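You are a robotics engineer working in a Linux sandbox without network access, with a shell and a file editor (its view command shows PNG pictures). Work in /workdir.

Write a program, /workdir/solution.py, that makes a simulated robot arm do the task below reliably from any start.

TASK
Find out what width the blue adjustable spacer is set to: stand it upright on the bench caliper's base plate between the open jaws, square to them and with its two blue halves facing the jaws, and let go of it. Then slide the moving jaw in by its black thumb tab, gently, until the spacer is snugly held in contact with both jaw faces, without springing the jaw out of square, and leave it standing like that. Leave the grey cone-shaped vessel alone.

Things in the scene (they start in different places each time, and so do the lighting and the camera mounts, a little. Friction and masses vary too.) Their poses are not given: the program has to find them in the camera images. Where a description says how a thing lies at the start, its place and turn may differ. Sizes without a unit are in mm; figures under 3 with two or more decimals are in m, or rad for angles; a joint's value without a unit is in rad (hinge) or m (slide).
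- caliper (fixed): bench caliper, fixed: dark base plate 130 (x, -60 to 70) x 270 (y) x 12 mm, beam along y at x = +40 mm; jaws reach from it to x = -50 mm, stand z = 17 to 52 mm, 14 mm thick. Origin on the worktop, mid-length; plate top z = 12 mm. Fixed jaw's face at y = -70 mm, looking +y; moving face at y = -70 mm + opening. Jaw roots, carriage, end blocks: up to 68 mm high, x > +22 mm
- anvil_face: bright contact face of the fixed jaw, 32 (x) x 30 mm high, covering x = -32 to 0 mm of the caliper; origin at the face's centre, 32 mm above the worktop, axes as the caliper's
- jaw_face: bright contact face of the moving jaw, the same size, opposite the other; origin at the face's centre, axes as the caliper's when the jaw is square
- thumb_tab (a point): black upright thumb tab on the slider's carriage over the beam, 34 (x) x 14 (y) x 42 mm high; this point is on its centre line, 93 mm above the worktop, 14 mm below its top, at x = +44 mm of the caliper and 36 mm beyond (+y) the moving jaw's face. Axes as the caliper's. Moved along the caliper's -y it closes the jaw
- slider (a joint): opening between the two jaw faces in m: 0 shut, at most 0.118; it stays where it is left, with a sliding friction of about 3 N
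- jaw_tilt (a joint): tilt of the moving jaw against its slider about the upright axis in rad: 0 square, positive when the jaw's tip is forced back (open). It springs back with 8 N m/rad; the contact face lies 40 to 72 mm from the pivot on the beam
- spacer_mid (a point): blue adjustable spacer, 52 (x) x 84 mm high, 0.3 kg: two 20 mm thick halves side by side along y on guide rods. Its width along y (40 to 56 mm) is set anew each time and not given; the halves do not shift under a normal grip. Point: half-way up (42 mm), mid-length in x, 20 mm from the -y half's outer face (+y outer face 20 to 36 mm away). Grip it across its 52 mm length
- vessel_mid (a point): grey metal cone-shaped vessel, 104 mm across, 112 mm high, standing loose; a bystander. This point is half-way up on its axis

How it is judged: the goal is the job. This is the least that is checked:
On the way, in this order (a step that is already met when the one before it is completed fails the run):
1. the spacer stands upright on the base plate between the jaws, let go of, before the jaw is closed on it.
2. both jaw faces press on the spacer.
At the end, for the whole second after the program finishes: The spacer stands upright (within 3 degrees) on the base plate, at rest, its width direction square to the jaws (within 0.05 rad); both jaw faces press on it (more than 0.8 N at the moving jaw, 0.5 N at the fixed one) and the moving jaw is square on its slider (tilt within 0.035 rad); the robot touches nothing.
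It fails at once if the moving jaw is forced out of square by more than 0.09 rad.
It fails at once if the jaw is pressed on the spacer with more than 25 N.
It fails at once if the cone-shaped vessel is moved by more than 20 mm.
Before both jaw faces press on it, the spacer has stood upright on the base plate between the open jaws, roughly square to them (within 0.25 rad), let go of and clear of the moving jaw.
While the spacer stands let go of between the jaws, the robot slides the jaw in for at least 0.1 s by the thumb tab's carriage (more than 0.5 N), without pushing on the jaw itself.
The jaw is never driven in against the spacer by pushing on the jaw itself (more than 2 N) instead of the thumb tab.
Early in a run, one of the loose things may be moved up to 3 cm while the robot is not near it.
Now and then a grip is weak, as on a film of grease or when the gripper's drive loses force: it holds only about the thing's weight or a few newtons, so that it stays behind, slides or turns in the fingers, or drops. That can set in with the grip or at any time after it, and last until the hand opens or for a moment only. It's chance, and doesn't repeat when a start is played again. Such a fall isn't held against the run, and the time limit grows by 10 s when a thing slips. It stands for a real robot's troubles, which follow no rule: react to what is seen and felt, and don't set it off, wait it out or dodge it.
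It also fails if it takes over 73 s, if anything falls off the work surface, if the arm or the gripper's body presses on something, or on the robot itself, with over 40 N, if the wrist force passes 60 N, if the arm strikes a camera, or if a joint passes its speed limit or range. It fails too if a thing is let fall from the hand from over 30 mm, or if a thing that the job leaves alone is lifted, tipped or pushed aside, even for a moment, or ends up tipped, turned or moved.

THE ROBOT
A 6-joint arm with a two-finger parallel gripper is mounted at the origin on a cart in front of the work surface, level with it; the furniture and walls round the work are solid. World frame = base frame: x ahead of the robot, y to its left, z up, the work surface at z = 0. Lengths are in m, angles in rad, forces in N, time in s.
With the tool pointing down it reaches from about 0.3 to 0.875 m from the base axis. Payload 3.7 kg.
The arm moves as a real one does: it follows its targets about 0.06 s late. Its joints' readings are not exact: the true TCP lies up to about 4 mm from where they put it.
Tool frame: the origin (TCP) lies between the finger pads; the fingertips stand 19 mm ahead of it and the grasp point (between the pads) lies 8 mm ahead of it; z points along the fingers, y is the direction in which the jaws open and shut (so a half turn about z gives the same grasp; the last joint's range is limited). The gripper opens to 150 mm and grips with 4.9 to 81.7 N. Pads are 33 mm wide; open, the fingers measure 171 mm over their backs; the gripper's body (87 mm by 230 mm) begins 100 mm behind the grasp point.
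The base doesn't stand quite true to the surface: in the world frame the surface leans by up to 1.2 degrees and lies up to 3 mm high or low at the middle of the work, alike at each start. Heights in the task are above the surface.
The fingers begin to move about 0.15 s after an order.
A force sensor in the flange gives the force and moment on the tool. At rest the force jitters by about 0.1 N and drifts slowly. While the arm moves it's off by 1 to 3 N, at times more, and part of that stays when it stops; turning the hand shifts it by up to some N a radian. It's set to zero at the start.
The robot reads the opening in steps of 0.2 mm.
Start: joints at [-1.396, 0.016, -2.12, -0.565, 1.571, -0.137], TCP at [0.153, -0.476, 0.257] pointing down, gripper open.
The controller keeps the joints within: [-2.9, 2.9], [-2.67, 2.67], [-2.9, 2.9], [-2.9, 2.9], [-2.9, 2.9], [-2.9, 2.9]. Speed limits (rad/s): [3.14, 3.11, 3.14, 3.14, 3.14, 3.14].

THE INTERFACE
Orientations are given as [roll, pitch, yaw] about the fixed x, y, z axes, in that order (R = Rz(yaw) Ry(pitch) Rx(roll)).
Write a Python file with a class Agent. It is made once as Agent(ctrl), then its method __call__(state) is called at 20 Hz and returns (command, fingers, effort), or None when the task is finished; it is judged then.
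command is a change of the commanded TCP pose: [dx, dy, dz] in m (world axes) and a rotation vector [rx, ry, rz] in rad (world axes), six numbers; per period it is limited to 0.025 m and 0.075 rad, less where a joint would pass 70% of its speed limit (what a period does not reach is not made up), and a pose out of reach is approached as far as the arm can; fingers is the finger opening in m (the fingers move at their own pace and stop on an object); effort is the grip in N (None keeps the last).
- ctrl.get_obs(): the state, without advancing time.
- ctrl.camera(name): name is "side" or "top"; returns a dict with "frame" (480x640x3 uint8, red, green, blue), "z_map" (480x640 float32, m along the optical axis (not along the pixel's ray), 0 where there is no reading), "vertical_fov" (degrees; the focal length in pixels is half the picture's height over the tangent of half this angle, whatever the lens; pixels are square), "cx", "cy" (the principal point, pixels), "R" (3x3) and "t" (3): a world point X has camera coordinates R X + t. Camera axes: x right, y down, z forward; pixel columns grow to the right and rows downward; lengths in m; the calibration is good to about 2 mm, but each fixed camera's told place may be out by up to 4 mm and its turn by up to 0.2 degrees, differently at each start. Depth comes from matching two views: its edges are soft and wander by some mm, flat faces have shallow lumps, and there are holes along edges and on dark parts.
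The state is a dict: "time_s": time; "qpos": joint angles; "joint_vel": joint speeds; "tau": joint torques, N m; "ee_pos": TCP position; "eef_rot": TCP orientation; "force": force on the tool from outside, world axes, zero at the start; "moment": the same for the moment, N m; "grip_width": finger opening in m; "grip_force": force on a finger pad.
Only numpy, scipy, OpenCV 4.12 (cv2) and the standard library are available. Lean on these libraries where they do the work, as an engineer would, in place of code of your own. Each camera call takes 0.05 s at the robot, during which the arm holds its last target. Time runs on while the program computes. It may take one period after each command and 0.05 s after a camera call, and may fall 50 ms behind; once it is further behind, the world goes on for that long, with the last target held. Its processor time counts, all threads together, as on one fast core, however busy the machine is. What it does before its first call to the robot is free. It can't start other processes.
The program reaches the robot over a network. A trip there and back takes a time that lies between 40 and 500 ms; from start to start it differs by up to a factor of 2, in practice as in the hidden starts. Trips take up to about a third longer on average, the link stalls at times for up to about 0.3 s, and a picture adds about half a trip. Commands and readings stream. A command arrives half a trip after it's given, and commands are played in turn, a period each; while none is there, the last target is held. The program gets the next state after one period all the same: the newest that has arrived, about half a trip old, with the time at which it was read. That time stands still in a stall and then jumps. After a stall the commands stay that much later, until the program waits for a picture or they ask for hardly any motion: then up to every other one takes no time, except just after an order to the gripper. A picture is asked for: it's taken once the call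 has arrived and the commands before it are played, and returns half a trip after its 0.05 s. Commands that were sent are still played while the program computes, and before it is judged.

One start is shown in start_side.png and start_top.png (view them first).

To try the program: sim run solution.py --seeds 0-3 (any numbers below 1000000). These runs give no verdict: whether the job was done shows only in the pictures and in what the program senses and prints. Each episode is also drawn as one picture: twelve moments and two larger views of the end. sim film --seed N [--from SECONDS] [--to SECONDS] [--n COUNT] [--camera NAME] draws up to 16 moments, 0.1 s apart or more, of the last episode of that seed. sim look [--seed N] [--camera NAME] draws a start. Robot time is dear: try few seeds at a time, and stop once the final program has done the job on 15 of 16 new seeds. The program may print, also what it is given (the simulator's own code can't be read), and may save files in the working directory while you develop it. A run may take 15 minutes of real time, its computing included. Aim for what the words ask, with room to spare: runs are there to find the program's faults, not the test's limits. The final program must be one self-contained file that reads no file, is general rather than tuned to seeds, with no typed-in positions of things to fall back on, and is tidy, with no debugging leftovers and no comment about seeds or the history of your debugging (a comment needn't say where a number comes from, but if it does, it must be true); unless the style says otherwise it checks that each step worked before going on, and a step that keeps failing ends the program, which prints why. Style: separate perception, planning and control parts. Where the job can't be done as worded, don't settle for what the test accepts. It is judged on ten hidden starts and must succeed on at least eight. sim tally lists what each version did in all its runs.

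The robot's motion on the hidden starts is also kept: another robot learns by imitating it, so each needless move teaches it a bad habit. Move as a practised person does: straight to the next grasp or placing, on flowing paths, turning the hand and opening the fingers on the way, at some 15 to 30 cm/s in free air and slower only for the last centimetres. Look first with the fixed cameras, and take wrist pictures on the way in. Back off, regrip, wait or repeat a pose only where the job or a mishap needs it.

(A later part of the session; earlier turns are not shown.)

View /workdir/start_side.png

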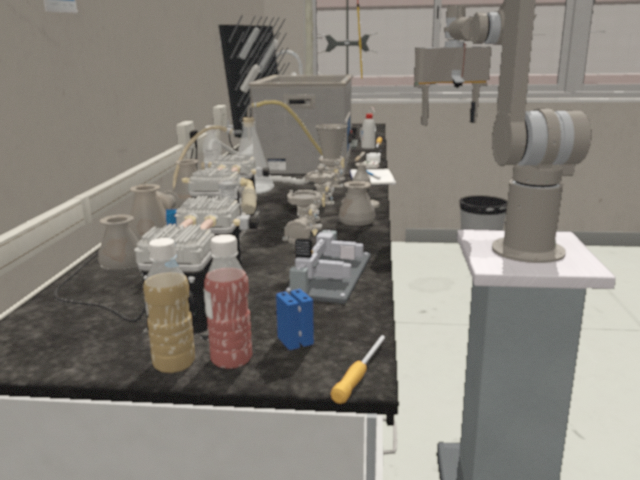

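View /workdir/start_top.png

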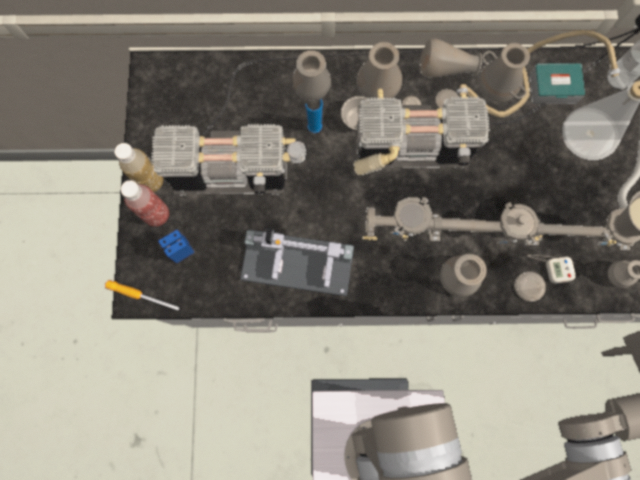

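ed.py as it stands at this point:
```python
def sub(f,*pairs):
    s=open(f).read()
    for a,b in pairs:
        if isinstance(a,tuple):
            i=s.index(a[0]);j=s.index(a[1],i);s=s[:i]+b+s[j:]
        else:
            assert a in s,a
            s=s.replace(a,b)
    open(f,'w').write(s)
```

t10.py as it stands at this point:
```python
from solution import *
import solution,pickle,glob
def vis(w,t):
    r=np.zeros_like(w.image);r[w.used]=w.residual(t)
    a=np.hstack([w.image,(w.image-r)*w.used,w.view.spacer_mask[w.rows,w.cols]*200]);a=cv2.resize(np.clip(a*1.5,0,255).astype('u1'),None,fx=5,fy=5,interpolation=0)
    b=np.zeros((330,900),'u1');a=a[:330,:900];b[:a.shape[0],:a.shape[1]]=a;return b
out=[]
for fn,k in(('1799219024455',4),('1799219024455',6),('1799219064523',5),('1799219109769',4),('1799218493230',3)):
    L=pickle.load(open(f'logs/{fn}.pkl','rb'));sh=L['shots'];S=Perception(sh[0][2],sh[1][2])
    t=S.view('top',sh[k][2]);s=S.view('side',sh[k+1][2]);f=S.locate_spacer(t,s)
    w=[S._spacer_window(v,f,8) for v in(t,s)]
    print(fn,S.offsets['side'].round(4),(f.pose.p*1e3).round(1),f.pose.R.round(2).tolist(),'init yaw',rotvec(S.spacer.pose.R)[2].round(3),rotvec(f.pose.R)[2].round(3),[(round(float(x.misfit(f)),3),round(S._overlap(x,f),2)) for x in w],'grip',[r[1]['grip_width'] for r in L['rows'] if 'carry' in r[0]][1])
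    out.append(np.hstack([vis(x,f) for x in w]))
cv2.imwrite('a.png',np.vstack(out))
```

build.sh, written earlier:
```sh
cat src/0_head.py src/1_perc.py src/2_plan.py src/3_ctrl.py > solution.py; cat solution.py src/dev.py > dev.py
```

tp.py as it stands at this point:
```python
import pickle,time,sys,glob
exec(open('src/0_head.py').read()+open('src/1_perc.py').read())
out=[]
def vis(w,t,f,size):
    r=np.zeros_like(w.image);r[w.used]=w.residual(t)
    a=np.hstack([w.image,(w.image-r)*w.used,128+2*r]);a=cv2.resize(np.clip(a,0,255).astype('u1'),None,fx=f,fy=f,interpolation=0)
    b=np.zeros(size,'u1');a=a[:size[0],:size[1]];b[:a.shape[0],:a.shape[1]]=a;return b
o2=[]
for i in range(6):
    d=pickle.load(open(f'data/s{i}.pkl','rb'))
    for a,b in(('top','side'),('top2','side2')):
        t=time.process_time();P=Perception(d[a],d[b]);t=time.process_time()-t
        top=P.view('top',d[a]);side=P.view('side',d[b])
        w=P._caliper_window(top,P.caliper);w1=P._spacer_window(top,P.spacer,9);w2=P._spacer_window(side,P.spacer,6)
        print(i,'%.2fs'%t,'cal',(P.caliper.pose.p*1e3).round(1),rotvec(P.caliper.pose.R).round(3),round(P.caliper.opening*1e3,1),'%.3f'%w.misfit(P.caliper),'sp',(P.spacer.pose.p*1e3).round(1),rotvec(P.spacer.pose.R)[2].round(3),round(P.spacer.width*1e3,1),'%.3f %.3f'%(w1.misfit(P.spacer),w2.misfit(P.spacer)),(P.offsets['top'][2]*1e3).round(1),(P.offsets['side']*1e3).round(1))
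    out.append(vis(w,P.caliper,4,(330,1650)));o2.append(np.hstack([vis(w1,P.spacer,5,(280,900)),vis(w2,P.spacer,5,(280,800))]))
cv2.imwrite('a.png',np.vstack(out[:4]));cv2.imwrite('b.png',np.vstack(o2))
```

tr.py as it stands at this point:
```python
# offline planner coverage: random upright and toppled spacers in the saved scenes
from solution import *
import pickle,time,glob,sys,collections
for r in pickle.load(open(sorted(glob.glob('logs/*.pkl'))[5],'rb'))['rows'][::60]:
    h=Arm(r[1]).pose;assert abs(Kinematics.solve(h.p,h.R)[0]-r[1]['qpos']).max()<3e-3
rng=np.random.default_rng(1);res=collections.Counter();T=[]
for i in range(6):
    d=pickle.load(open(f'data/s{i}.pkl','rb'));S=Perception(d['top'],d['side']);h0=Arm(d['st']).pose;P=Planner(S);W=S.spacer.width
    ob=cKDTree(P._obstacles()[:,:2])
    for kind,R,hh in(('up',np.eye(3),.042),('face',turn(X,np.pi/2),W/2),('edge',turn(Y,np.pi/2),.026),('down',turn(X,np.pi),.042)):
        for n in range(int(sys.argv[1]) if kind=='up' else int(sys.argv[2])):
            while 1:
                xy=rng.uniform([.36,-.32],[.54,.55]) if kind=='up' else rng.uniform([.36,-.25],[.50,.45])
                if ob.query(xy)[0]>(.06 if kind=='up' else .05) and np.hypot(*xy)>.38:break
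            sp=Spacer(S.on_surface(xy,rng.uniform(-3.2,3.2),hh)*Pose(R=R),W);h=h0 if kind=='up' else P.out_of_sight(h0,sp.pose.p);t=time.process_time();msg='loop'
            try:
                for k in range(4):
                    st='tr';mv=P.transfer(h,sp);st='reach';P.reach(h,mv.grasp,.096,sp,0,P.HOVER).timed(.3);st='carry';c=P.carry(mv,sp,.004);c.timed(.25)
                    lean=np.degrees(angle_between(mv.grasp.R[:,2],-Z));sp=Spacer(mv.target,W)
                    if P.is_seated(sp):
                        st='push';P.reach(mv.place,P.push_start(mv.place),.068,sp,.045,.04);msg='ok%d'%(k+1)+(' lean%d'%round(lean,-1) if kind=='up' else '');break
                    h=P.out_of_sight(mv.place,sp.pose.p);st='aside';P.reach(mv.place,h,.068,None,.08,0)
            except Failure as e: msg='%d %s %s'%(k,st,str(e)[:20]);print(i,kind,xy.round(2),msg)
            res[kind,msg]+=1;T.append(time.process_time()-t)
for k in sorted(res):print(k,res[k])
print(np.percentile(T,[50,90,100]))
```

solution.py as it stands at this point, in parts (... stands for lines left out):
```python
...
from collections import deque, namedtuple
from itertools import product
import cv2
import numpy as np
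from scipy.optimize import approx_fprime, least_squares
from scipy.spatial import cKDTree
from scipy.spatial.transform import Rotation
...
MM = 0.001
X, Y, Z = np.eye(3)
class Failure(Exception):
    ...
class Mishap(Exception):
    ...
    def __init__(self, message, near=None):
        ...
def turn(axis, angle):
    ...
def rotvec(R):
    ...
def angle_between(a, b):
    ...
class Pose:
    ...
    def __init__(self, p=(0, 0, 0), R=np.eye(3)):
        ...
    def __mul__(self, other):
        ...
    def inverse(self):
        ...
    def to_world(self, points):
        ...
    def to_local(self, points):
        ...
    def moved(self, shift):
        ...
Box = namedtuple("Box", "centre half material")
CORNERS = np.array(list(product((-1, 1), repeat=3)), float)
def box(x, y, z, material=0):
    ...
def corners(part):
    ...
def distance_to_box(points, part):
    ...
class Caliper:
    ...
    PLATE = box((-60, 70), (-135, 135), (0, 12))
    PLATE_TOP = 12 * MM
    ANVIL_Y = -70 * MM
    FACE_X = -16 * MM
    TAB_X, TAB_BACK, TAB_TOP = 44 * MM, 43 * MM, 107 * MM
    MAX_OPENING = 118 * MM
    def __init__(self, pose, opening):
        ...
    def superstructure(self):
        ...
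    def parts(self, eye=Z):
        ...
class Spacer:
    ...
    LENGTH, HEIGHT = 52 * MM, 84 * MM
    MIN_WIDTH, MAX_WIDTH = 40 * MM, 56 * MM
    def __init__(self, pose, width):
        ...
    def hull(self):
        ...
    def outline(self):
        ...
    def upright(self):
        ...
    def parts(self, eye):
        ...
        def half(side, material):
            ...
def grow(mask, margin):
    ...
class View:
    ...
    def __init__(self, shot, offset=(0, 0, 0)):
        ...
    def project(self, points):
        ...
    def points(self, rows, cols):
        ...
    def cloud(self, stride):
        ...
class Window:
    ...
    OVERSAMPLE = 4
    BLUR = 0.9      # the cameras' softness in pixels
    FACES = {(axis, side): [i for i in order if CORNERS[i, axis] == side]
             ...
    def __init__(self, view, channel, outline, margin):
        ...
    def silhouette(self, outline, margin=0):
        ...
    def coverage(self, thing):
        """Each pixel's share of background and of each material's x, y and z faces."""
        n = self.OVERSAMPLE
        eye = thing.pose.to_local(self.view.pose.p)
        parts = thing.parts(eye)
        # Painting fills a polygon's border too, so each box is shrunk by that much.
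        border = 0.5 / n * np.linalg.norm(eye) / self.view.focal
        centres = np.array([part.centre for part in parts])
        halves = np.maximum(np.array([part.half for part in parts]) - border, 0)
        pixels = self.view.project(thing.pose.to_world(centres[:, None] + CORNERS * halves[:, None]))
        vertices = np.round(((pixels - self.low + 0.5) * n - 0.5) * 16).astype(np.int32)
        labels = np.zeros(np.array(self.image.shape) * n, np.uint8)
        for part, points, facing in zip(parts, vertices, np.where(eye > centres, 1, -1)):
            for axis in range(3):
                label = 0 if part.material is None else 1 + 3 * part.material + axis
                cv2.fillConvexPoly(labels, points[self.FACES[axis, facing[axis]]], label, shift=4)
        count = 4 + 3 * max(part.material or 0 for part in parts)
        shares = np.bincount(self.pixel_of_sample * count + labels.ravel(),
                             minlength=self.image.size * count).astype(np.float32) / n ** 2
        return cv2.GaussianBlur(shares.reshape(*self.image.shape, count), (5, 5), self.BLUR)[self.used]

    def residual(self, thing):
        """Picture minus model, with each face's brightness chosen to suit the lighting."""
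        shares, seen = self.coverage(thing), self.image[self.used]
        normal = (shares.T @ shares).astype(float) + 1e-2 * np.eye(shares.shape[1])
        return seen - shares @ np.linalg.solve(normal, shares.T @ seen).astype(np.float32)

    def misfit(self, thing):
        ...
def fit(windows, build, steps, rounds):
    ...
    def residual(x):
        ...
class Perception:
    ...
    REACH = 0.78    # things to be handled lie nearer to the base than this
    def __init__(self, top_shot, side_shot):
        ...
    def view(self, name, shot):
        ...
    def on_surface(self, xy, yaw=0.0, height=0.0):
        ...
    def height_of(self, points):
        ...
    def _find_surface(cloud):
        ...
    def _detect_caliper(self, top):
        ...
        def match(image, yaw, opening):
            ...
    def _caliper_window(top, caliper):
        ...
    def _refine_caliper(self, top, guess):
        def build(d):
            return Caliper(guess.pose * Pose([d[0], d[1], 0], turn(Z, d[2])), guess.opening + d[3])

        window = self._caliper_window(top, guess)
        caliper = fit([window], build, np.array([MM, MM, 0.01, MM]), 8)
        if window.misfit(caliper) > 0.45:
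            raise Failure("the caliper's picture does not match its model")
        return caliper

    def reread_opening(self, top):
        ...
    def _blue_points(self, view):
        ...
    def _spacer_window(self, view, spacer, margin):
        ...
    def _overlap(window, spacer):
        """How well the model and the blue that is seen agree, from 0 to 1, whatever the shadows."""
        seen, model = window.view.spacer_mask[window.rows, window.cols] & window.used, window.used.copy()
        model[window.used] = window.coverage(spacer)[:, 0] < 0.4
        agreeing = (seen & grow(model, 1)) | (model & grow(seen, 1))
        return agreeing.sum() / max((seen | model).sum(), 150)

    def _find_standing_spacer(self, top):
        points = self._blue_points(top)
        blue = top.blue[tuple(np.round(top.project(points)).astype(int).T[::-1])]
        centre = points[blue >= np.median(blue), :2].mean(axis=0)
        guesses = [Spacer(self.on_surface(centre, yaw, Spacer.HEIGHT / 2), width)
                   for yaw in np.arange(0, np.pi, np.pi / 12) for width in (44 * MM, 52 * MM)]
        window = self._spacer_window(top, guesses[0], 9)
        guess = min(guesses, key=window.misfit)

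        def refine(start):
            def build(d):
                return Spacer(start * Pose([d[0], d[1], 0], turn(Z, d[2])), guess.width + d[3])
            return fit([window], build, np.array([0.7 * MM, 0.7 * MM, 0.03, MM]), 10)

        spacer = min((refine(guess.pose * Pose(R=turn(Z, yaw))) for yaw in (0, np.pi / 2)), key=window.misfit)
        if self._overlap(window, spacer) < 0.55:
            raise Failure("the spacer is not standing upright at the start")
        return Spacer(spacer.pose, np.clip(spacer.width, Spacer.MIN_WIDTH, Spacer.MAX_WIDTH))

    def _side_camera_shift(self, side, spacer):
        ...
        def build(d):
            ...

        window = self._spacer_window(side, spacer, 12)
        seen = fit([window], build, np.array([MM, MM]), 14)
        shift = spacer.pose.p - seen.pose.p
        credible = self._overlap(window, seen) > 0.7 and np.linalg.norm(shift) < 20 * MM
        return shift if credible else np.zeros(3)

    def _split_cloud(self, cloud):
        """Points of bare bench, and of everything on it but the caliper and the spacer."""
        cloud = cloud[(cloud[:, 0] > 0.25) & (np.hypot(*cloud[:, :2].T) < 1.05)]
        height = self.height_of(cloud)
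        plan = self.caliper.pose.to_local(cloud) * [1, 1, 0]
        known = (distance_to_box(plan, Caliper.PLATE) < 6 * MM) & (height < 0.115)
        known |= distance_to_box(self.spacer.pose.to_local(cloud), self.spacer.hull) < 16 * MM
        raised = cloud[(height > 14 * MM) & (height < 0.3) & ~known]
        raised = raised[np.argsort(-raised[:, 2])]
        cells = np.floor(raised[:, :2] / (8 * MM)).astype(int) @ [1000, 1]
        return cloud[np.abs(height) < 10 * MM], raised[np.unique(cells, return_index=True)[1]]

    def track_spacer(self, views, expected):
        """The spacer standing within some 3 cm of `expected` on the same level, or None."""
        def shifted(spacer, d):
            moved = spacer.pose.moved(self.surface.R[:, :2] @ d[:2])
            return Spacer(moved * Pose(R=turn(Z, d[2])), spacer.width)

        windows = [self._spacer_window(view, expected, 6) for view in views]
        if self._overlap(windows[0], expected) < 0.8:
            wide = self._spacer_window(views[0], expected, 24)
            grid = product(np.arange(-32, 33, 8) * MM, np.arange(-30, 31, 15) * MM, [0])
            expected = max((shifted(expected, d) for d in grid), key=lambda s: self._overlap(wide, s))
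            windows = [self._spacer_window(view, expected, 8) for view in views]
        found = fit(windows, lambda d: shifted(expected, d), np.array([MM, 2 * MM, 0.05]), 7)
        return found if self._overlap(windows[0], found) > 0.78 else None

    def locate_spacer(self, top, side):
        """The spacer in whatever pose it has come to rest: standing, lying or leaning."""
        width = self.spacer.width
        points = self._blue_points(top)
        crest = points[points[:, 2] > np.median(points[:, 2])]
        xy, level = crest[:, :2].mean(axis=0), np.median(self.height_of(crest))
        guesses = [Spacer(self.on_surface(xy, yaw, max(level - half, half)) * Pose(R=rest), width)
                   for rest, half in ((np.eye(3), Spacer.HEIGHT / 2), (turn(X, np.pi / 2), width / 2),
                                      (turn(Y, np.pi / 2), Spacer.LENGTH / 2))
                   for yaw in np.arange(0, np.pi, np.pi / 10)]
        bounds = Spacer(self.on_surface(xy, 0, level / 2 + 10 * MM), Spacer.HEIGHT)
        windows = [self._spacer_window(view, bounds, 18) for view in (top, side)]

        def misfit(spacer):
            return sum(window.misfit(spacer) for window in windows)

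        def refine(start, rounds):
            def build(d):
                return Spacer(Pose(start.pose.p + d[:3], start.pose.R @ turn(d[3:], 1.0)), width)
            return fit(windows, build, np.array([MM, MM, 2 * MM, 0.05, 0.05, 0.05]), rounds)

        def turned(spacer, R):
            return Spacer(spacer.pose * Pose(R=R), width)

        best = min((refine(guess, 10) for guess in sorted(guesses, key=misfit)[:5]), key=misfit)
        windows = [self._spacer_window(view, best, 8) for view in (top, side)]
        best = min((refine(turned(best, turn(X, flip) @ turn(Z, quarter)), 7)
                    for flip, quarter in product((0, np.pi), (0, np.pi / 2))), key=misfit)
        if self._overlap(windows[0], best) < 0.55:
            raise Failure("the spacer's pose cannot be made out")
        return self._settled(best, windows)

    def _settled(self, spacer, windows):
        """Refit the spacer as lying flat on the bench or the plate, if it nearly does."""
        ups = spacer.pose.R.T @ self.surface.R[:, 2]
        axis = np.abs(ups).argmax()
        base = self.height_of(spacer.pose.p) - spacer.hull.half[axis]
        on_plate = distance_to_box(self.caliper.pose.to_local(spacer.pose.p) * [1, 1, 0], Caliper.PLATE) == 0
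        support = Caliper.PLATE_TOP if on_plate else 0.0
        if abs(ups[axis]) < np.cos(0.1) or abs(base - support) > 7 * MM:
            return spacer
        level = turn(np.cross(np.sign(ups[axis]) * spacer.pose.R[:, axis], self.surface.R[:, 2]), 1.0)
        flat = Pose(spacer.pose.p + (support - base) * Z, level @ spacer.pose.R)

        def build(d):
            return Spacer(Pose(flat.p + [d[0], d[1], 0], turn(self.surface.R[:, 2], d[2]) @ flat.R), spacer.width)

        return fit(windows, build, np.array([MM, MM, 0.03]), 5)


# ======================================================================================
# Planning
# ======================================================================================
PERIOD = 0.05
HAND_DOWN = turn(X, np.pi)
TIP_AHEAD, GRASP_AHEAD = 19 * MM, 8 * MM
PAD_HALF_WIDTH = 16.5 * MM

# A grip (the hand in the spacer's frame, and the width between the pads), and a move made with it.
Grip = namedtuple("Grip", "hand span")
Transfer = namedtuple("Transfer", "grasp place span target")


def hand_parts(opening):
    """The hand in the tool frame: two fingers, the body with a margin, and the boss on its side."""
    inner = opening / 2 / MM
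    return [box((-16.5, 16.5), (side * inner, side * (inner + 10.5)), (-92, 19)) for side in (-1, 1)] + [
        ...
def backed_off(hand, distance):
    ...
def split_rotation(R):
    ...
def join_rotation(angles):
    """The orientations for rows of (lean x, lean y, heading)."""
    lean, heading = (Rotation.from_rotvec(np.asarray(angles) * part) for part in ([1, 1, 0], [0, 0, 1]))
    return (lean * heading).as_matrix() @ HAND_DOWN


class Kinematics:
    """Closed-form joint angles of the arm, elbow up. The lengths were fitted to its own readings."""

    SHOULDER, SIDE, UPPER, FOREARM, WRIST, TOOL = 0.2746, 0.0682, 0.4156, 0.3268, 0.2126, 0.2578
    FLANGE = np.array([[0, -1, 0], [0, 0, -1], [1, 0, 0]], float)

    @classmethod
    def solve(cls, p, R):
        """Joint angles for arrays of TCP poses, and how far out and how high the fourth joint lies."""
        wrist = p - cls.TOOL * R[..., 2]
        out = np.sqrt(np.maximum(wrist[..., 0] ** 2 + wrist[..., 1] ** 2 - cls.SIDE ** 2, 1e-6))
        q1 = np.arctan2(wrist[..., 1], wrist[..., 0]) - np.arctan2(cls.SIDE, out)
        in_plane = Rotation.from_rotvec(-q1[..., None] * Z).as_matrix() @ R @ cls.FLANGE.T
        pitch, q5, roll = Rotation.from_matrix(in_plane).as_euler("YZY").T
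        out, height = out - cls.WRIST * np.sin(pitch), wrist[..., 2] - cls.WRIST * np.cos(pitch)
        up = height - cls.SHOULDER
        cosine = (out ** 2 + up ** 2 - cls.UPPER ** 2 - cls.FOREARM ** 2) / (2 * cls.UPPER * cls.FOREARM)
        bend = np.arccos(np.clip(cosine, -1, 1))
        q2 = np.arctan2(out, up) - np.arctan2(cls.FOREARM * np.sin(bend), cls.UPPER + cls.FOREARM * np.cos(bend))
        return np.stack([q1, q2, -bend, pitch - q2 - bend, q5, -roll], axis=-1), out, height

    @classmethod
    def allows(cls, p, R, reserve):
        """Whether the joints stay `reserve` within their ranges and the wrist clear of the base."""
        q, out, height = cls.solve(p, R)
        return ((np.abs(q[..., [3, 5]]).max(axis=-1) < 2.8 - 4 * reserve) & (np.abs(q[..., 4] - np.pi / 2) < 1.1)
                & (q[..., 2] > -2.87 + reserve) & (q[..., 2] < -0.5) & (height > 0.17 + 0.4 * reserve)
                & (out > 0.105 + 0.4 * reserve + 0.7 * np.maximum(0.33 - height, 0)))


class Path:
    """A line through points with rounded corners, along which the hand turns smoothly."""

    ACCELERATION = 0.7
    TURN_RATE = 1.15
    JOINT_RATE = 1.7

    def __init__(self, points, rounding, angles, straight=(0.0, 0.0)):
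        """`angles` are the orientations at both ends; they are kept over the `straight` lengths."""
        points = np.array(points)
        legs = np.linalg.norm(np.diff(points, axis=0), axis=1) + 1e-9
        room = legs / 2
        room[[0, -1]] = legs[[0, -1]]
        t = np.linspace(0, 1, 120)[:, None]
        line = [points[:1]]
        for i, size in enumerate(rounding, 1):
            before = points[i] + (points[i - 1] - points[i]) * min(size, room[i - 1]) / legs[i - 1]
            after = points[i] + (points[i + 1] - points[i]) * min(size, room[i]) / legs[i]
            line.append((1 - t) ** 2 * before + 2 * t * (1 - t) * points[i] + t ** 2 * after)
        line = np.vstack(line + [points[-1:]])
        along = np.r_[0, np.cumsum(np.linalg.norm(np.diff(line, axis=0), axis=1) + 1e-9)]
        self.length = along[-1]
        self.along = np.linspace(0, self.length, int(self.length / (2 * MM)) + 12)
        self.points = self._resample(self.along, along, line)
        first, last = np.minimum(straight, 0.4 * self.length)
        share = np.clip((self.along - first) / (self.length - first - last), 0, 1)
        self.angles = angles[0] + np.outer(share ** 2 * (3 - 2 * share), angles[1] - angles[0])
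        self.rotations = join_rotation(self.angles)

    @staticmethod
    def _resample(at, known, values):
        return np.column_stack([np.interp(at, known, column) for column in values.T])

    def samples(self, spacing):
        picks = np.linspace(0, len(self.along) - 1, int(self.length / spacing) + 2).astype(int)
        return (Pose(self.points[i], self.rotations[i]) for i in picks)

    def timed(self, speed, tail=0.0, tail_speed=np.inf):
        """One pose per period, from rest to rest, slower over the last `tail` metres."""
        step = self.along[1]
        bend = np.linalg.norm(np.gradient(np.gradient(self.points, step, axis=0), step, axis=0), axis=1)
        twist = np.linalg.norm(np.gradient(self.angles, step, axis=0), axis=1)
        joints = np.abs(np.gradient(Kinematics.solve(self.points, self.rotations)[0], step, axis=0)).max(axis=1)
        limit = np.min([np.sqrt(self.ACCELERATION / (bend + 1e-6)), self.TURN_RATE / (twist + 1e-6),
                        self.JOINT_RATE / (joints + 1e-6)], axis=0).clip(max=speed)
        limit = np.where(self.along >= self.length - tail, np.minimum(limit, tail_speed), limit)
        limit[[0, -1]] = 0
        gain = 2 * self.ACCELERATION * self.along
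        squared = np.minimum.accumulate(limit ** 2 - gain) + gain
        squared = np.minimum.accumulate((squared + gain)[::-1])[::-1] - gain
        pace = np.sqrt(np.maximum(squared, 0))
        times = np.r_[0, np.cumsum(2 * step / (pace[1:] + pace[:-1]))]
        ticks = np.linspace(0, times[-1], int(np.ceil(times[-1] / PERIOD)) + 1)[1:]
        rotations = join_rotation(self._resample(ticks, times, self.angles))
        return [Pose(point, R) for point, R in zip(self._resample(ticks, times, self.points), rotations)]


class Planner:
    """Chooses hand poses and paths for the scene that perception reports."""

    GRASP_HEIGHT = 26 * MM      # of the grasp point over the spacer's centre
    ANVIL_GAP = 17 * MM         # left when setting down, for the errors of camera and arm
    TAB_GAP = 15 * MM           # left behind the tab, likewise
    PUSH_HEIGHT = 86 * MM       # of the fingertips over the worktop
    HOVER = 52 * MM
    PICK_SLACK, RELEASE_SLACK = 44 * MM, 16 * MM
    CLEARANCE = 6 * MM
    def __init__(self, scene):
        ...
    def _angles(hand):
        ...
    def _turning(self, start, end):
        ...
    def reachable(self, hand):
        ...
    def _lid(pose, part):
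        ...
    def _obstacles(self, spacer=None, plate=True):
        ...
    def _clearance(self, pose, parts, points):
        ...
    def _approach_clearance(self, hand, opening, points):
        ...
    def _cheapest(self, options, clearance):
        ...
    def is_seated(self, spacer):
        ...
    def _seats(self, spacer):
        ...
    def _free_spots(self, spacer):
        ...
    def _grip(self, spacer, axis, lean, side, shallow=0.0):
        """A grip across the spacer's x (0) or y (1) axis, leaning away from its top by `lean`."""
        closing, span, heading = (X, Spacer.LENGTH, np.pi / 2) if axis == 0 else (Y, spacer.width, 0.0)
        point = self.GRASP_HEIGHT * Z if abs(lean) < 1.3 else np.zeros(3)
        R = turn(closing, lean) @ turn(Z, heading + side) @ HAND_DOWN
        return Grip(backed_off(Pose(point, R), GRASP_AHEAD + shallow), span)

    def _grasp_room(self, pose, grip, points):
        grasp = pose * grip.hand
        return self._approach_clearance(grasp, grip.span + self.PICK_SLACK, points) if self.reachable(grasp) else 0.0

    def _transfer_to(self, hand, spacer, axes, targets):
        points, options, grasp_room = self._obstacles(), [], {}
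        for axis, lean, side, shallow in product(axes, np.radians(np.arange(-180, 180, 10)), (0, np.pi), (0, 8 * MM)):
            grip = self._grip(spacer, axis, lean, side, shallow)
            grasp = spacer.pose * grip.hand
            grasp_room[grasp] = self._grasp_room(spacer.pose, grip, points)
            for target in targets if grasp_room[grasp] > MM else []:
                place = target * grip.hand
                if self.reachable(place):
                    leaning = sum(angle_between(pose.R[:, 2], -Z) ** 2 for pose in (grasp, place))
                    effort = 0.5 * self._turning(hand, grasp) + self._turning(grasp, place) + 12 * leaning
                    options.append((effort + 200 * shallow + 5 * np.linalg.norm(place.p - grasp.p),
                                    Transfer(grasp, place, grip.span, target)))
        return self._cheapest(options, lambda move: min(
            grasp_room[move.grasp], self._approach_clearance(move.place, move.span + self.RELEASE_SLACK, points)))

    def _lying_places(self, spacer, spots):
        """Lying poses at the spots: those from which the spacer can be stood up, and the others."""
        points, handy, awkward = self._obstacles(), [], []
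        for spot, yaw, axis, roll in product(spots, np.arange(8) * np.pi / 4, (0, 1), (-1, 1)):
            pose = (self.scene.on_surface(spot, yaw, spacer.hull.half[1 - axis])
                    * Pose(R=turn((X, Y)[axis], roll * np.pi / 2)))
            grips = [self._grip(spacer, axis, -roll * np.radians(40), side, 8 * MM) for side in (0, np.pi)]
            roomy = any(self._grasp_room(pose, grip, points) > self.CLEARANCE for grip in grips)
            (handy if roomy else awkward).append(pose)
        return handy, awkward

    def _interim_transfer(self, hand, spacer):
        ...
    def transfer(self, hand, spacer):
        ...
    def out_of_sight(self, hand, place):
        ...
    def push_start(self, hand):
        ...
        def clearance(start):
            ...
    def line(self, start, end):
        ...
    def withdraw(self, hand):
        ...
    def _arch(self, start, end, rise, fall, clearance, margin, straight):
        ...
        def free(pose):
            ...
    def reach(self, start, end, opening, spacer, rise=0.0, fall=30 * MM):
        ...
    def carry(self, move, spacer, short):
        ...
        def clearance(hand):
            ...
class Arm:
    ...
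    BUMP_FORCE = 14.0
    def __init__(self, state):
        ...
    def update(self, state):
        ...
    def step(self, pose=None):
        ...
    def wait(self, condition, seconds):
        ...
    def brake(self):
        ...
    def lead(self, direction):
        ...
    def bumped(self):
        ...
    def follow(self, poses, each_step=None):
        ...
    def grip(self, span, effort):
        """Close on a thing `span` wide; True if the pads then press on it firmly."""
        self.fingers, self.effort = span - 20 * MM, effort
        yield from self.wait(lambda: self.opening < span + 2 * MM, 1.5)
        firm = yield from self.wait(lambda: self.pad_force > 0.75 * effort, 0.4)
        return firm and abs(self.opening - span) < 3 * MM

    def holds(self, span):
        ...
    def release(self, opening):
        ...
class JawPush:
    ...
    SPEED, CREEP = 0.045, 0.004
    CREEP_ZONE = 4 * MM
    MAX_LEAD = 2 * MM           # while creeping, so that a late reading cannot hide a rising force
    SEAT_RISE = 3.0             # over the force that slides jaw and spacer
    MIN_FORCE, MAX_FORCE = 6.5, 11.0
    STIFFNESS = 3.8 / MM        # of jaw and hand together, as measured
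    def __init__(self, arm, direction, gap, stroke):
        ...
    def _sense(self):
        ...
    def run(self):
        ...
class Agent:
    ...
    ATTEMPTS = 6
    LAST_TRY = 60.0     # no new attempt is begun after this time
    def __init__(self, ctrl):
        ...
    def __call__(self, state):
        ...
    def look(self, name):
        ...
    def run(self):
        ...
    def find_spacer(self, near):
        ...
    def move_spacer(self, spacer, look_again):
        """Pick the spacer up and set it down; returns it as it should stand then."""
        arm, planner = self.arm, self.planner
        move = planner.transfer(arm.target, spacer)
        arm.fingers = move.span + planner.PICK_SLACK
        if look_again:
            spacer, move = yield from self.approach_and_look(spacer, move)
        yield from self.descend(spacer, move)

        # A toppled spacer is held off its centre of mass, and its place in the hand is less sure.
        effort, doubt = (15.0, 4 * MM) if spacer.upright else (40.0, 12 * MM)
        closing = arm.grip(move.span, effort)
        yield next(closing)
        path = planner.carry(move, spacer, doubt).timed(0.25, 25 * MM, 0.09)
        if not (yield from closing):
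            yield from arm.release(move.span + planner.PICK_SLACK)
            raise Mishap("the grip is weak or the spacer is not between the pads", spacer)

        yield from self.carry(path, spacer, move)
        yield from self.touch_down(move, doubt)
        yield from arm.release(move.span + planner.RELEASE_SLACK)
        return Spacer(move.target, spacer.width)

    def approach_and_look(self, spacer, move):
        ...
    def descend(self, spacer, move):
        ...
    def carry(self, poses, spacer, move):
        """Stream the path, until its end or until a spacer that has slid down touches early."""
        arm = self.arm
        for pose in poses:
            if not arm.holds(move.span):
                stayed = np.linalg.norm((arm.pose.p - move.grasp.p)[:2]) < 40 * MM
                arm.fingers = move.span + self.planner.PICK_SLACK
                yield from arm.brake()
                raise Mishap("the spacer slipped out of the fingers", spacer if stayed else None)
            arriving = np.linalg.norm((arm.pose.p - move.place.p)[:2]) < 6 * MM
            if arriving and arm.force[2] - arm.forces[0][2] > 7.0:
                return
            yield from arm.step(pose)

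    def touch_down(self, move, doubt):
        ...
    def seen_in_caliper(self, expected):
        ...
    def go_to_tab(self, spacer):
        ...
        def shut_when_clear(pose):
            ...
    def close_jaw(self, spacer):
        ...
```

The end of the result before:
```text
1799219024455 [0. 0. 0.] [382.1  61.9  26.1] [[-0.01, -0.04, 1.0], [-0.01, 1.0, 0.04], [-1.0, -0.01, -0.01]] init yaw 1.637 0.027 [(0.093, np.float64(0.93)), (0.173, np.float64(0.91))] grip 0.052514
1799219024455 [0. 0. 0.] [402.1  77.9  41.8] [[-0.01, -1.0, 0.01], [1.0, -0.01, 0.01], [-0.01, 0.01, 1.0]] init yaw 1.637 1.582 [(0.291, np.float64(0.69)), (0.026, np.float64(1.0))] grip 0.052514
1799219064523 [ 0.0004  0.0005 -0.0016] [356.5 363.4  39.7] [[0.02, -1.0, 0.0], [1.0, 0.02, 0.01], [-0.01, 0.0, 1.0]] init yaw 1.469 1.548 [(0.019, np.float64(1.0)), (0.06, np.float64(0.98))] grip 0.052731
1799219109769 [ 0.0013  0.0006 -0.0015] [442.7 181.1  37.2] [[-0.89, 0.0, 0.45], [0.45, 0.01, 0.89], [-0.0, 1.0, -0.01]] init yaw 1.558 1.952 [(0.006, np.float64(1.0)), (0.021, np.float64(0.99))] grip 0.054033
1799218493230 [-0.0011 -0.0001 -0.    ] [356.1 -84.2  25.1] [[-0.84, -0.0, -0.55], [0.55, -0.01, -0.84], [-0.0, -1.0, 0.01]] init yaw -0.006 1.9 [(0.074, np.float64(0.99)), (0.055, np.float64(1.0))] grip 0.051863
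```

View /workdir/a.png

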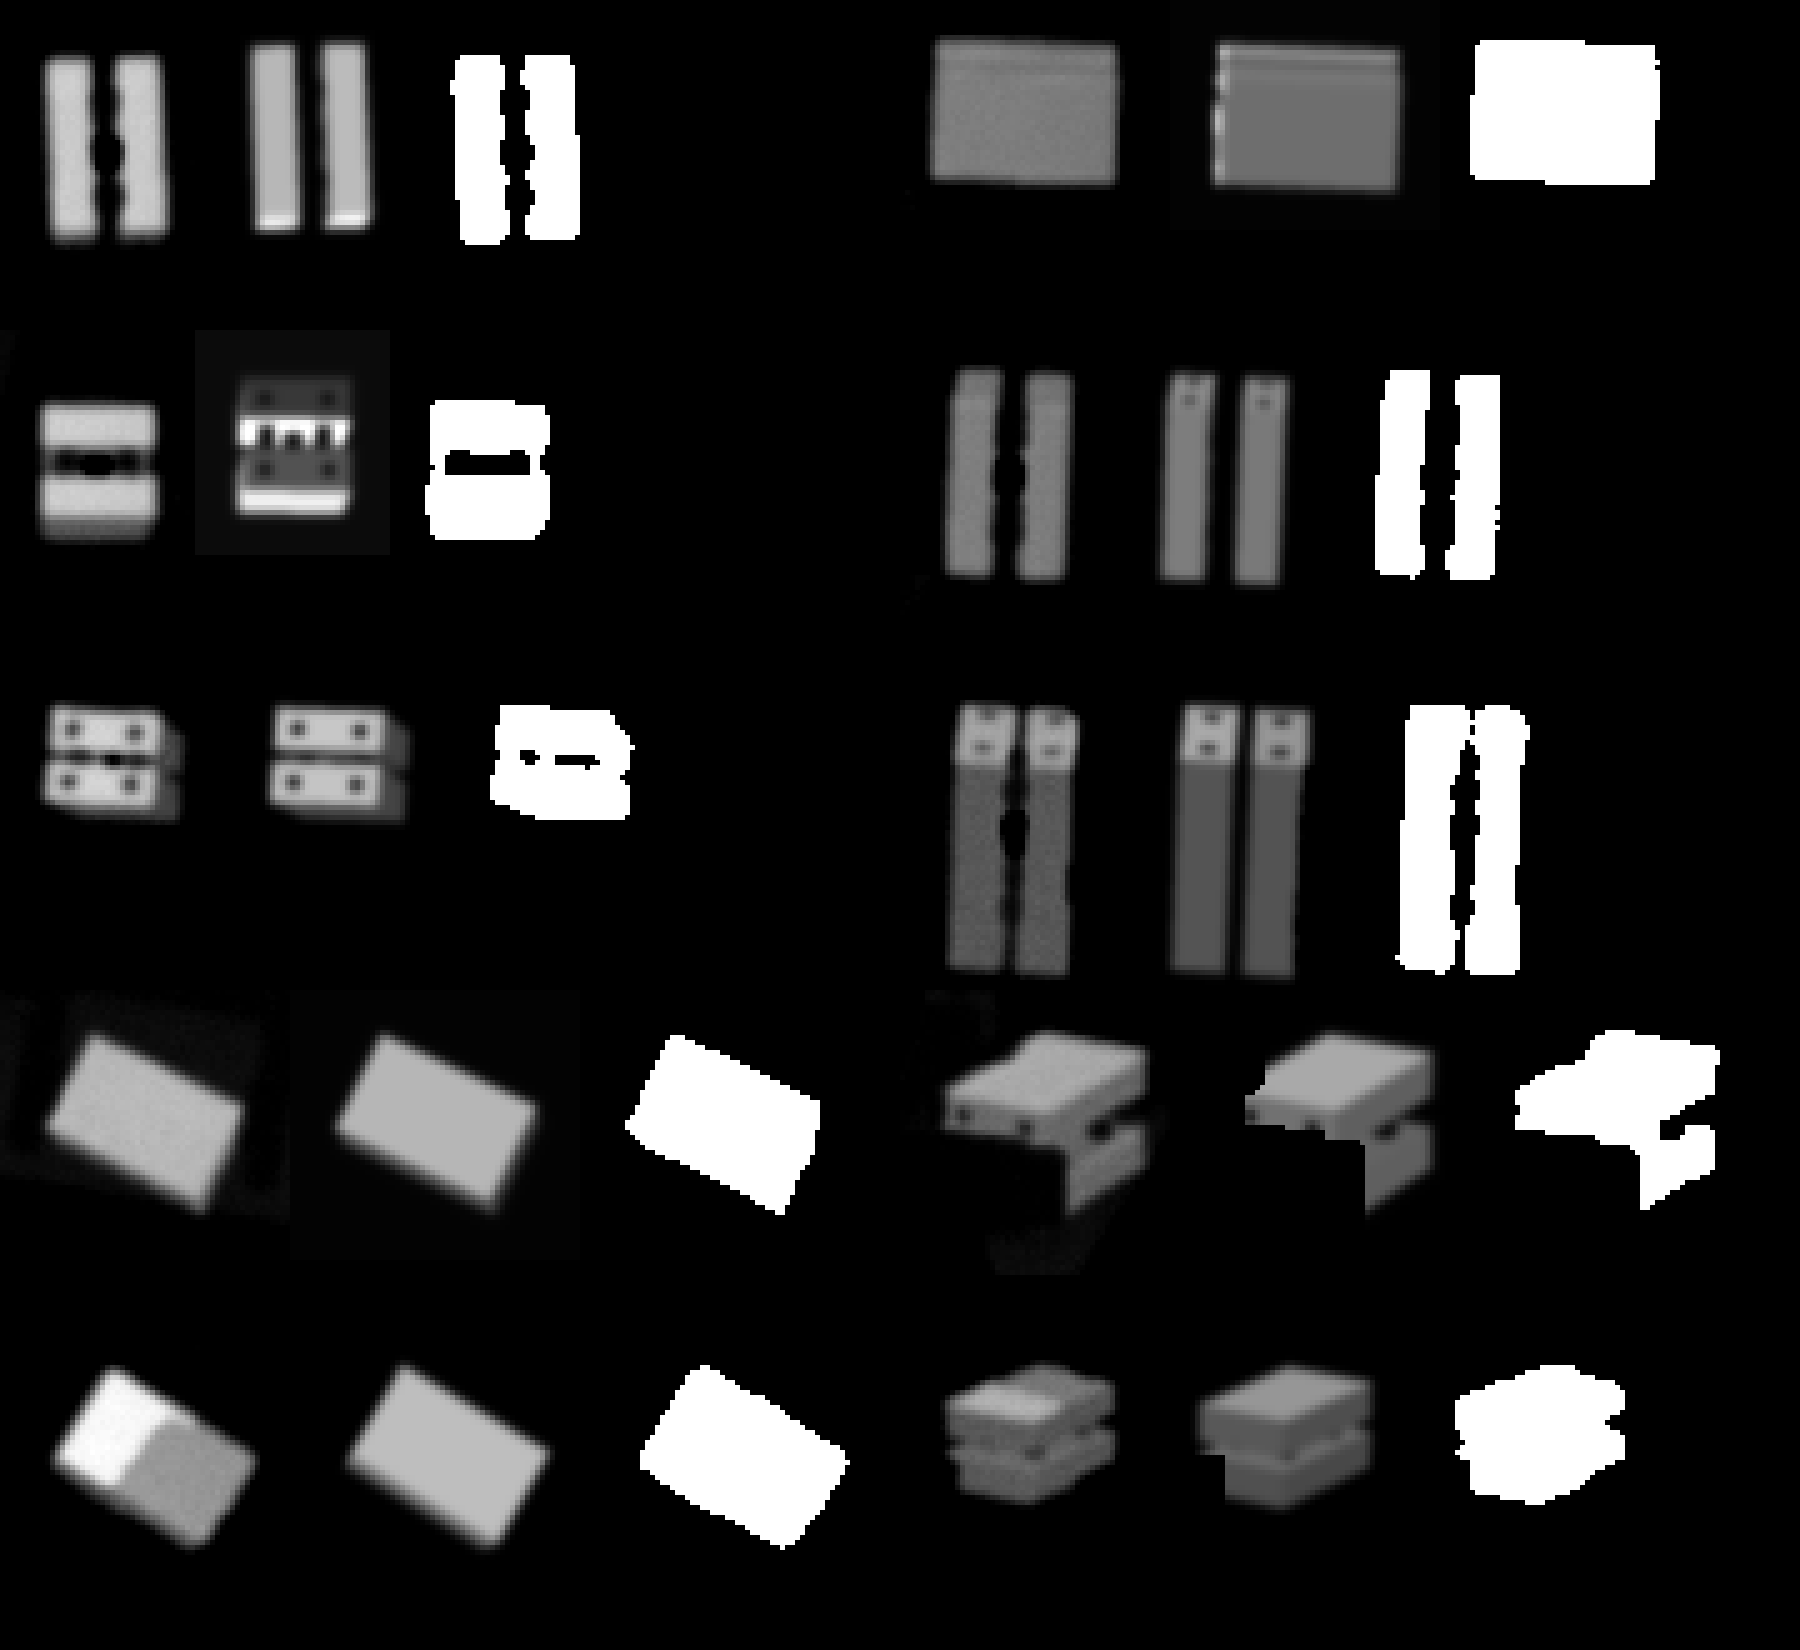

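```bash
cd /workdir; python3 - <<'E'
from ed import sub
sub('src/1_perc.py',
('''        return cv2.GaussianBlur(shares.reshape(*self.image.shape, count), (5, 5), self.BLUR)[self.used]''','''        return cv2.GaussianBlur(shares.reshape(*self.image.shape, count), (5, 5), self.BLUR)'''),
("shares, seen = self.coverage(thing), self","shares, seen = self.coverage(thing)[self.used], self"),
('''        seen, model = window.view.spacer_mask[window.rows, window.cols] & window.used, window.used.copy()
        model[window.used] = window.coverage(spacer)[:, 0] < 0.4
''','''        seen = window.view.spacer_mask[window.rows, window.cols] & window.used
        model = (window.coverage(spacer)[..., 0] < 0.4) & window.used
'''),
('''    def _find_standing_spacer''','''    def _best_ray(self, view, spacer, reach):
        """The ray on which the spacer's centre must lie for its outline to cover the most blue."""
        window = self._spacer_window(view, spacer, reach + 2)
        votes = (2.0 * view.spacer_mask[window.rows, window.cols] - 1) * window.used
        scores = cv2.matchTemplate(np.pad(votes, reach).astype(np.float32),
                                   1 - window.coverage(spacer)[..., 0], cv2.TM_CCORR)
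        shifts = np.moveaxis(np.indices(scores.shape), 0, -1)[..., ::-1] - reach
        shift = shifts.reshape(-1, 2)[(scores - np.linalg.norm(shifts, axis=-1)).argmax()]
        return view.pose.R @ np.r_[(view.project(spacer.pose.p) + shift - view.centre) / view.focal, 1]

    def _find_standing_spacer'''),
("self._overlap(window, spacer) < 0.55:","self._overlap(window, spacer) < 0.75:"),
(("        def build(d):\n            return Spacer(spacer.pose.moved(side","    def _split_cloud"),'''        depth = side.pose.to_local(spacer.pose.p)[2]
        start = Pose(side.pose.p + depth * self._best_ray(side, spacer, 10), spacer.pose.R)

        def build(d):
            return Spacer(start.moved(side.pose.R[:, :2] @ d), spacer.width)

        window = self._spacer_window(side, build(np.zeros(2)), 5)
        seen = fit([window], build, np.array([MM, MM]), 8)
        return spacer.pose.p - seen.pose.p if self._overlap(window, seen) > 0.75 else np.zeros(3)

'''),
(("        def shifted(spacer, d)","    def locate_spacer"),'''        eye, ray = views[0].pose.p, self._best_ray(views[0], expected, 24)
        normal = self.surface.R[:, 2]
        start = Pose(eye + ray * ((expected.pose.p - eye) @ normal) / (ray @ normal), expected.pose.R)

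        def build(d):
            return Spacer(start.moved(self.surface.R[:, :2] @ d[:2]) * Pose(R=turn(Z, d[2])), expected.width)

        windows = [self._spacer_window(view, build(np.zeros(3)), 6) for view in views]
        found = fit(windows, build, np.array([MM, 2 * MM, 0.05]), 8)
        close = np.linalg.norm(found.pose.p - expected.pose.p) < 55 * MM
        return found if close and self._overlap(windows[0], found) > 0.85 else None

'''),
(("        best = min((refine(guess, 10)","    def _settled"),'''        def aligned(spacer):
            """Windows in which both cameras agree on the spacer's place, so that details can tell."""
            side.pose = side.pose.moved(self._side_camera_shift(side, spacer))
            return [self._spacer_window(view, spacer, 6) for view in (top, side)]

        best = min((refine(guess, 10) for guess in sorted(guesses, key=misfit)[:5]), key=misfit)
        best = self._settled(best, top)
        windows = aligned(best)
        best = self._settled(min((refine(turned(best, turn(Z, yaw)), 7) for yaw in (0, np.pi / 2)), key=misfit), top)
        windows = aligned(best)
        if self._overlap(windows[0], best) < 0.75:
            raise Failure("the spacer's pose cannot be made out")
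        # Only the four holes tell its top from its bottom.
        return min(best, turned(best, turn(X, np.pi)), key=misfit)

'''),
("def _settled(self, spacer, windows)","def _settled(self, spacer, top)"),
("return fit(windows, build, np.array([MM, MM, 0.03]), 5)","return fit([self._spacer_window(top, spacer, 7)], build, np.array([MM, MM, 0.03]), 8)"),
("np.cos(0.1) or abs(base - support) > 7 * MM","np.cos(0.12) or abs(base - support) > 8 * MM"))
sub('src/2_plan.py',
('"grasp place span target")','"grasp place span opening target")'),
("PICK_SLACK, RELEASE_SLACK = 44 * MM, 16 * MM","PICK_SLACK, RELEASE_SLACK = 44 * MM, 16 * MM     # finger opening beyond the grip's span"),
(("    def _grasp_room","    def _transfer_to"),'''    def _grasp_room(self, pose, grip, points):
        """The clearance at a grasp, and the finger opening it takes: narrower in a tight place."""
        grasp, room, opening = pose * grip.hand, 0.0, grip.span
        for slack in (self.PICK_SLACK, self.PICK_SLACK / 2) if self.reachable(grasp) else ():
            if room < self.CLEARANCE:
                opening = grip.span + slack
                room = self._approach_clearance(grasp, opening, points)
        return room, opening

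'''),
("grasp_room[grasp] = self._grasp_room","grasp_room[grasp], opening = self._grasp_room"),
("Transfer(grasp, place, grip.span, target)","Transfer(grasp, place, grip.span, opening, target)"),
("                    options.append((effort + 200 * shallow + 5 * np.linalg.norm(place.p - grasp.p),","                    risk = 200 * shallow + 100 * (grip.span + self.PICK_SLACK - opening)\n                    options.append((effort + risk + 5 * np.linalg.norm(place.p - grasp.p),"),
("self._grasp_room(pose, grip, points) > self","self._grasp_room(pose, grip, points)[0] > self"))
sub('src/3_ctrl.py',
("move.span + planner.PICK_SLACK","move.opening"),("move.span + self.planner.PICK_SLACK","move.opening"),
(('        """Close on a thing','    def holds'),'''        """Close on a thing `span` wide; True if the pads then press firmly."""
        self.fingers, self.effort = span - 20 * MM, effort
        yield from self.step()
        yield from self.wait(lambda: self.pad_force > 0.75 * effort or self.opening < span + 2 * MM, 1.5)
        return (yield from self.wait(lambda: self.pad_force > 0.75 * effort, 0.4))

'''),
('''        if not (yield from closing):
            yield from arm.release(move.opening)
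            raise Mishap("the grip is weak or the spacer is not between the pads", spacer)
''','''        firm = yield from closing
        square = -3 * MM < arm.opening - move.span < 7 * MM
        if not (firm and square):
            yield from arm.release(move.opening)
            raise Mishap("the grip is weak", spacer) if square else Mishap("the spacer is not square between the pads")
'''))
sub('tr.py',("P.reach(h,mv.grasp,.096","P.reach(h,mv.grasp,mv.opening"))
E
sh build.sh; python3 t10.py; OMP_NUM_THREADS=1 python3 tq.py | cut -c1-220
cat solution.py > w.py; cat >> w.py <<'E'
class Agent:
    def __init__(s,c): s.c=c;s.n=0
    def __call__(s,st):
        if s.n==0:
            s.shots=[(s.c.camera('top'),s.c.get_obs()['time_s'])];s.side=s.c.camera('side')
        s.n+=1
        if s.n%5==0: s.shots.append((s.c.camera('top'),s.c.get_obs()['time_s']))
        if st['time_s']<3.2: return np.zeros(6),.15,None
        import pickle,time; pickle.dump((s.shots,s.side,s.c.camera('side')),open('/workdir/data/w%d.pkl'%(time.time()*1000),'wb'))
E
sim run w.py --seeds 12-13 | grep seed;  sim run w.py --seeds 2-3 | grep seed; cat > t11.py <<'E'
from solution import *
import pickle,glob
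for f in sorted(glob.glob('data/w*.pkl')):
    sh,s0,s1=pickle.load(open(f,'rb'));S=Perception(sh[0][0],s0);p=S.spacer
    for x,t in sh:
        g=S._find_standing_spacer(S.view('top',x));print('%.1f'%t,((g.pose.p-p.pose.p)[:2]*1e3).round(),'%.2f'%rotvec(p.pose.R.T@g.pose.R)[2],end=' | ')
    g=S.track_spacer([S.view('side',s1)],p);print('\n side',((g.pose.p-p.pose.p)[:2]*1e3).round(),'%.2f'%rotvec(p.pose.R.T@g.pose.R)[2])
E
python3 t11.py
```

```text
1799219024455 [-0.0072 -0.0001 -0.0021] [382.6  62.6  26.1] [[-0.01, 0.05, -1.0], [-0.01, -1.0, -0.05], [-1.0, 0.01, 0.01]] init yaw 1.637 -2.197 [(0.009, np.float64(1.0)), (0.004, np.float64(1.0))] grip 0.052514
1799219024455 [-0.0072 -0.0001 -0.0021] [396.   79.7  41.9] [[-0.02, 1.0, -0.01], [1.0, 0.02, -0.01], [-0.01, -0.01, -1.0]] init yaw 1.637 -0.017 [(0.009, np.float64(0.99)), (0.011, np.float64(1.0))] grip 0.052514
1799219064523 [ 0.0004  0.0005 -0.0016] [356.  363.4  39.7] [[0.05, -1.0, 0.0], [1.0, 0.05, 0.01], [-0.01, 0.0, 1.0]] init yaw 1.469 1.526 [(0.012, np.float64(1.0)), (0.061, np.float64(0.97))] grip 0.052731
1799219109769 [ 0.0014  0.0007 -0.0018] [442.6 181.2  37.2] [[-0.89, 0.0, 0.45], [0.45, 0.01, 0.89], [-0.0, 1.0, -0.01]] init yaw 1.558 1.949 [(0.005, np.float64(1.0)), (0.02, np.float64(1.0))] grip 0.054033
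1799218493230 [-0.0013 -0.0001 -0.    ] [355.8 -84.3  25.1] [[-0.83, -0.0, -0.56], [0.56, -0.01, -0.83], [-0.0, -1.0, 0.01]] init yaw -0.006 1.896 [(0.071, np.float64(0.99)), (0.053, np.float64(1.0))] grip 0.051863
0 104.3 [0.14 0.03 0.08 0.1  0.03 0.03 1.92] [1.8, 2.85, 1.4] [-0.01  0.01 -0.95] [-0.01  0.01 -1.86] [-0.01  0.01 -1.86] z 0.096 0.156 0.43 [ 0.4 -1.3  0. ] 1.0 loc [0.1 0.1 0. ] [-0. -0.  0.] 6
1 97.3 [0.11 0.01 0.06 0.05 0.02 0.02 2.43] [1.55, 3.05, 1.3] [-0.01  0.01 -0.74] [-0.01  0.01 -1.44] [ 0.02 -0.17 -1.44] z 0.084 0.144 0.46 [-0.4 -0.6  0. ] 1.0 loc [ 0.1 -0.  -0. ] [-0. -0.  0.] 6
2 101.3 [0.33 0.02 0.06 0.1  0.03 0.02 1.85] [2.05, 2.4, 1.4] [-0.01  0.01 -2.6 ] [-0.01  0.01 -1.83] [-0.01  0.01 -1.83] z 0.096 0.156 0.43 [ 0.   0.7 -0. ] 1.0 loc [ 0.   0.2 -0. ] [ 0.  0. -0.] 6
3 92.4 [0.15 0.02 0.08 0.19 0.02 0.02 2.48] [3.7, 2.65, 1.3] [-0.01  0.01  1.  ] [-0.01  0.01  1.54] [-0.01  0.01  1.54] z 0.096 0.146 0.41 [ 0.3 -0.3  0. ] 1.0 loc [0.1 0.1 0. ] [-0.  0.  0.] 6
4 101.4 [0.32 0.03 0.09 0.14 0.05 0.03 2.01] [1.8, 2.85, 1.3] [-0.01  0.01 -1.52] [-0.01  0.01 -1.84] [-0.06 -0.16 -1.84] z 0.096 0.144 0.47 [-0.2  0.3 -0. ] 1.0 loc [-0.   0.1 -0. ] [ 0.   -0.   -3.14] 6
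5 91.5 [0.32 0.02 0.05 0.1  0.03 0.02 1.73] [1.95, 2.2, 1.3] [-0.01  0.   -1.58] [-0.01  0.   -1.74] [-0.01  0.   -1.74] z 0.096 0.145 0.41 [-0.  0. -0.] 1.0 loc [ 0.1  0.  -0. ] [ 0.   -0.   -3.14] 4
('side', 183) (array([-13.81472769, -25.44825664,  54.        ]), np.float64(0.025305983380813336), np.float64(0.9856502242152466))
('side', 448) (array([-15.9680714 , -38.42978103,  54.        ]), np.float64(0.04867568079789472), np.float64(1.0))
('side', 468) (array([-14.01535654, -42.24872742,  54.        ]), np.float64(-0.0018155689670327584), np.float64(1.0))
seed 12: ran (4.7 s)
seed 13: ran (4.81 s)
seed 12 drawn, picture: /workdir/pics/film_18_12.png
seed 13 drawn, picture: /workdir/pics/film_18_13.png
seed 2: ran (4.84 s)
seed 3: ran (4.75 s)
seed 2 drawn, picture: /workdir/pics/film_20_2.png
seed 3 drawn, picture: /workdir/pics/film_20_3.png
0.1 [ 0. -0.] -0.00 | 0.7 [-0. -0.] -0.00 | 1.1 [ 0. -0.] -0.00 | 1.5 [ 0. -0.] -0.00 | 1.9 [ 0. -0.] -0.00 | 2.3 [ 0. -0.] 0.00 | 2.7 [-0. -0.] -0.00 | 3.2 [ 0. -0.] -0.00 | 
 side [1. 0.] 0.03
0.1 [-0.  0.] 0.00 | 0.6 [-0.  0.] 0.00 | 1.0 [-0.  0.] 0.00 | 1.4 [0. 0.] -0.01 | 1.8 [-0.  0.] -0.00 | 2.2 [-0.  0.] -0.00 | 2.6 [-0.  0.] -0.01 | 3.0 [0. 0.] -0.00 | 3.3 [0. 0.] -0.01 | 
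 side [ 0. -0.] -0.00
0.1 [-0. -0.] 0.00 | 0.7 [-0.  0.] 0.00 | 1.1 [-0. -0.] 0.01 | 1.5 [-0. -0.] 0.00 | 1.9 [-0.  0.] 0.00 | 2.4 [0. 0.] -0.00 | 2.8 [-0.  0.] 0.00 | 3.2 [-0.  0.] 0.00 | 
 side [ 0. -0.] 0.02
0.1 [-0.  0.] 0.00 | 0.6 [-0.  0.] 0.00 | 1.0 [-0.  0.] 0.00 | 1.4 [-0.  0.] 0.00 | 1.8 [-0.  0.] 0.00 | 2.2 [-0.  0.] -0.00 | 2.6 [-0.  0.] 0.00 | 3.0 [-0.  0.] 0.00 | 3.4 [-0.  0.] 0.00 | 
 side [0. 1.] -0.05
```

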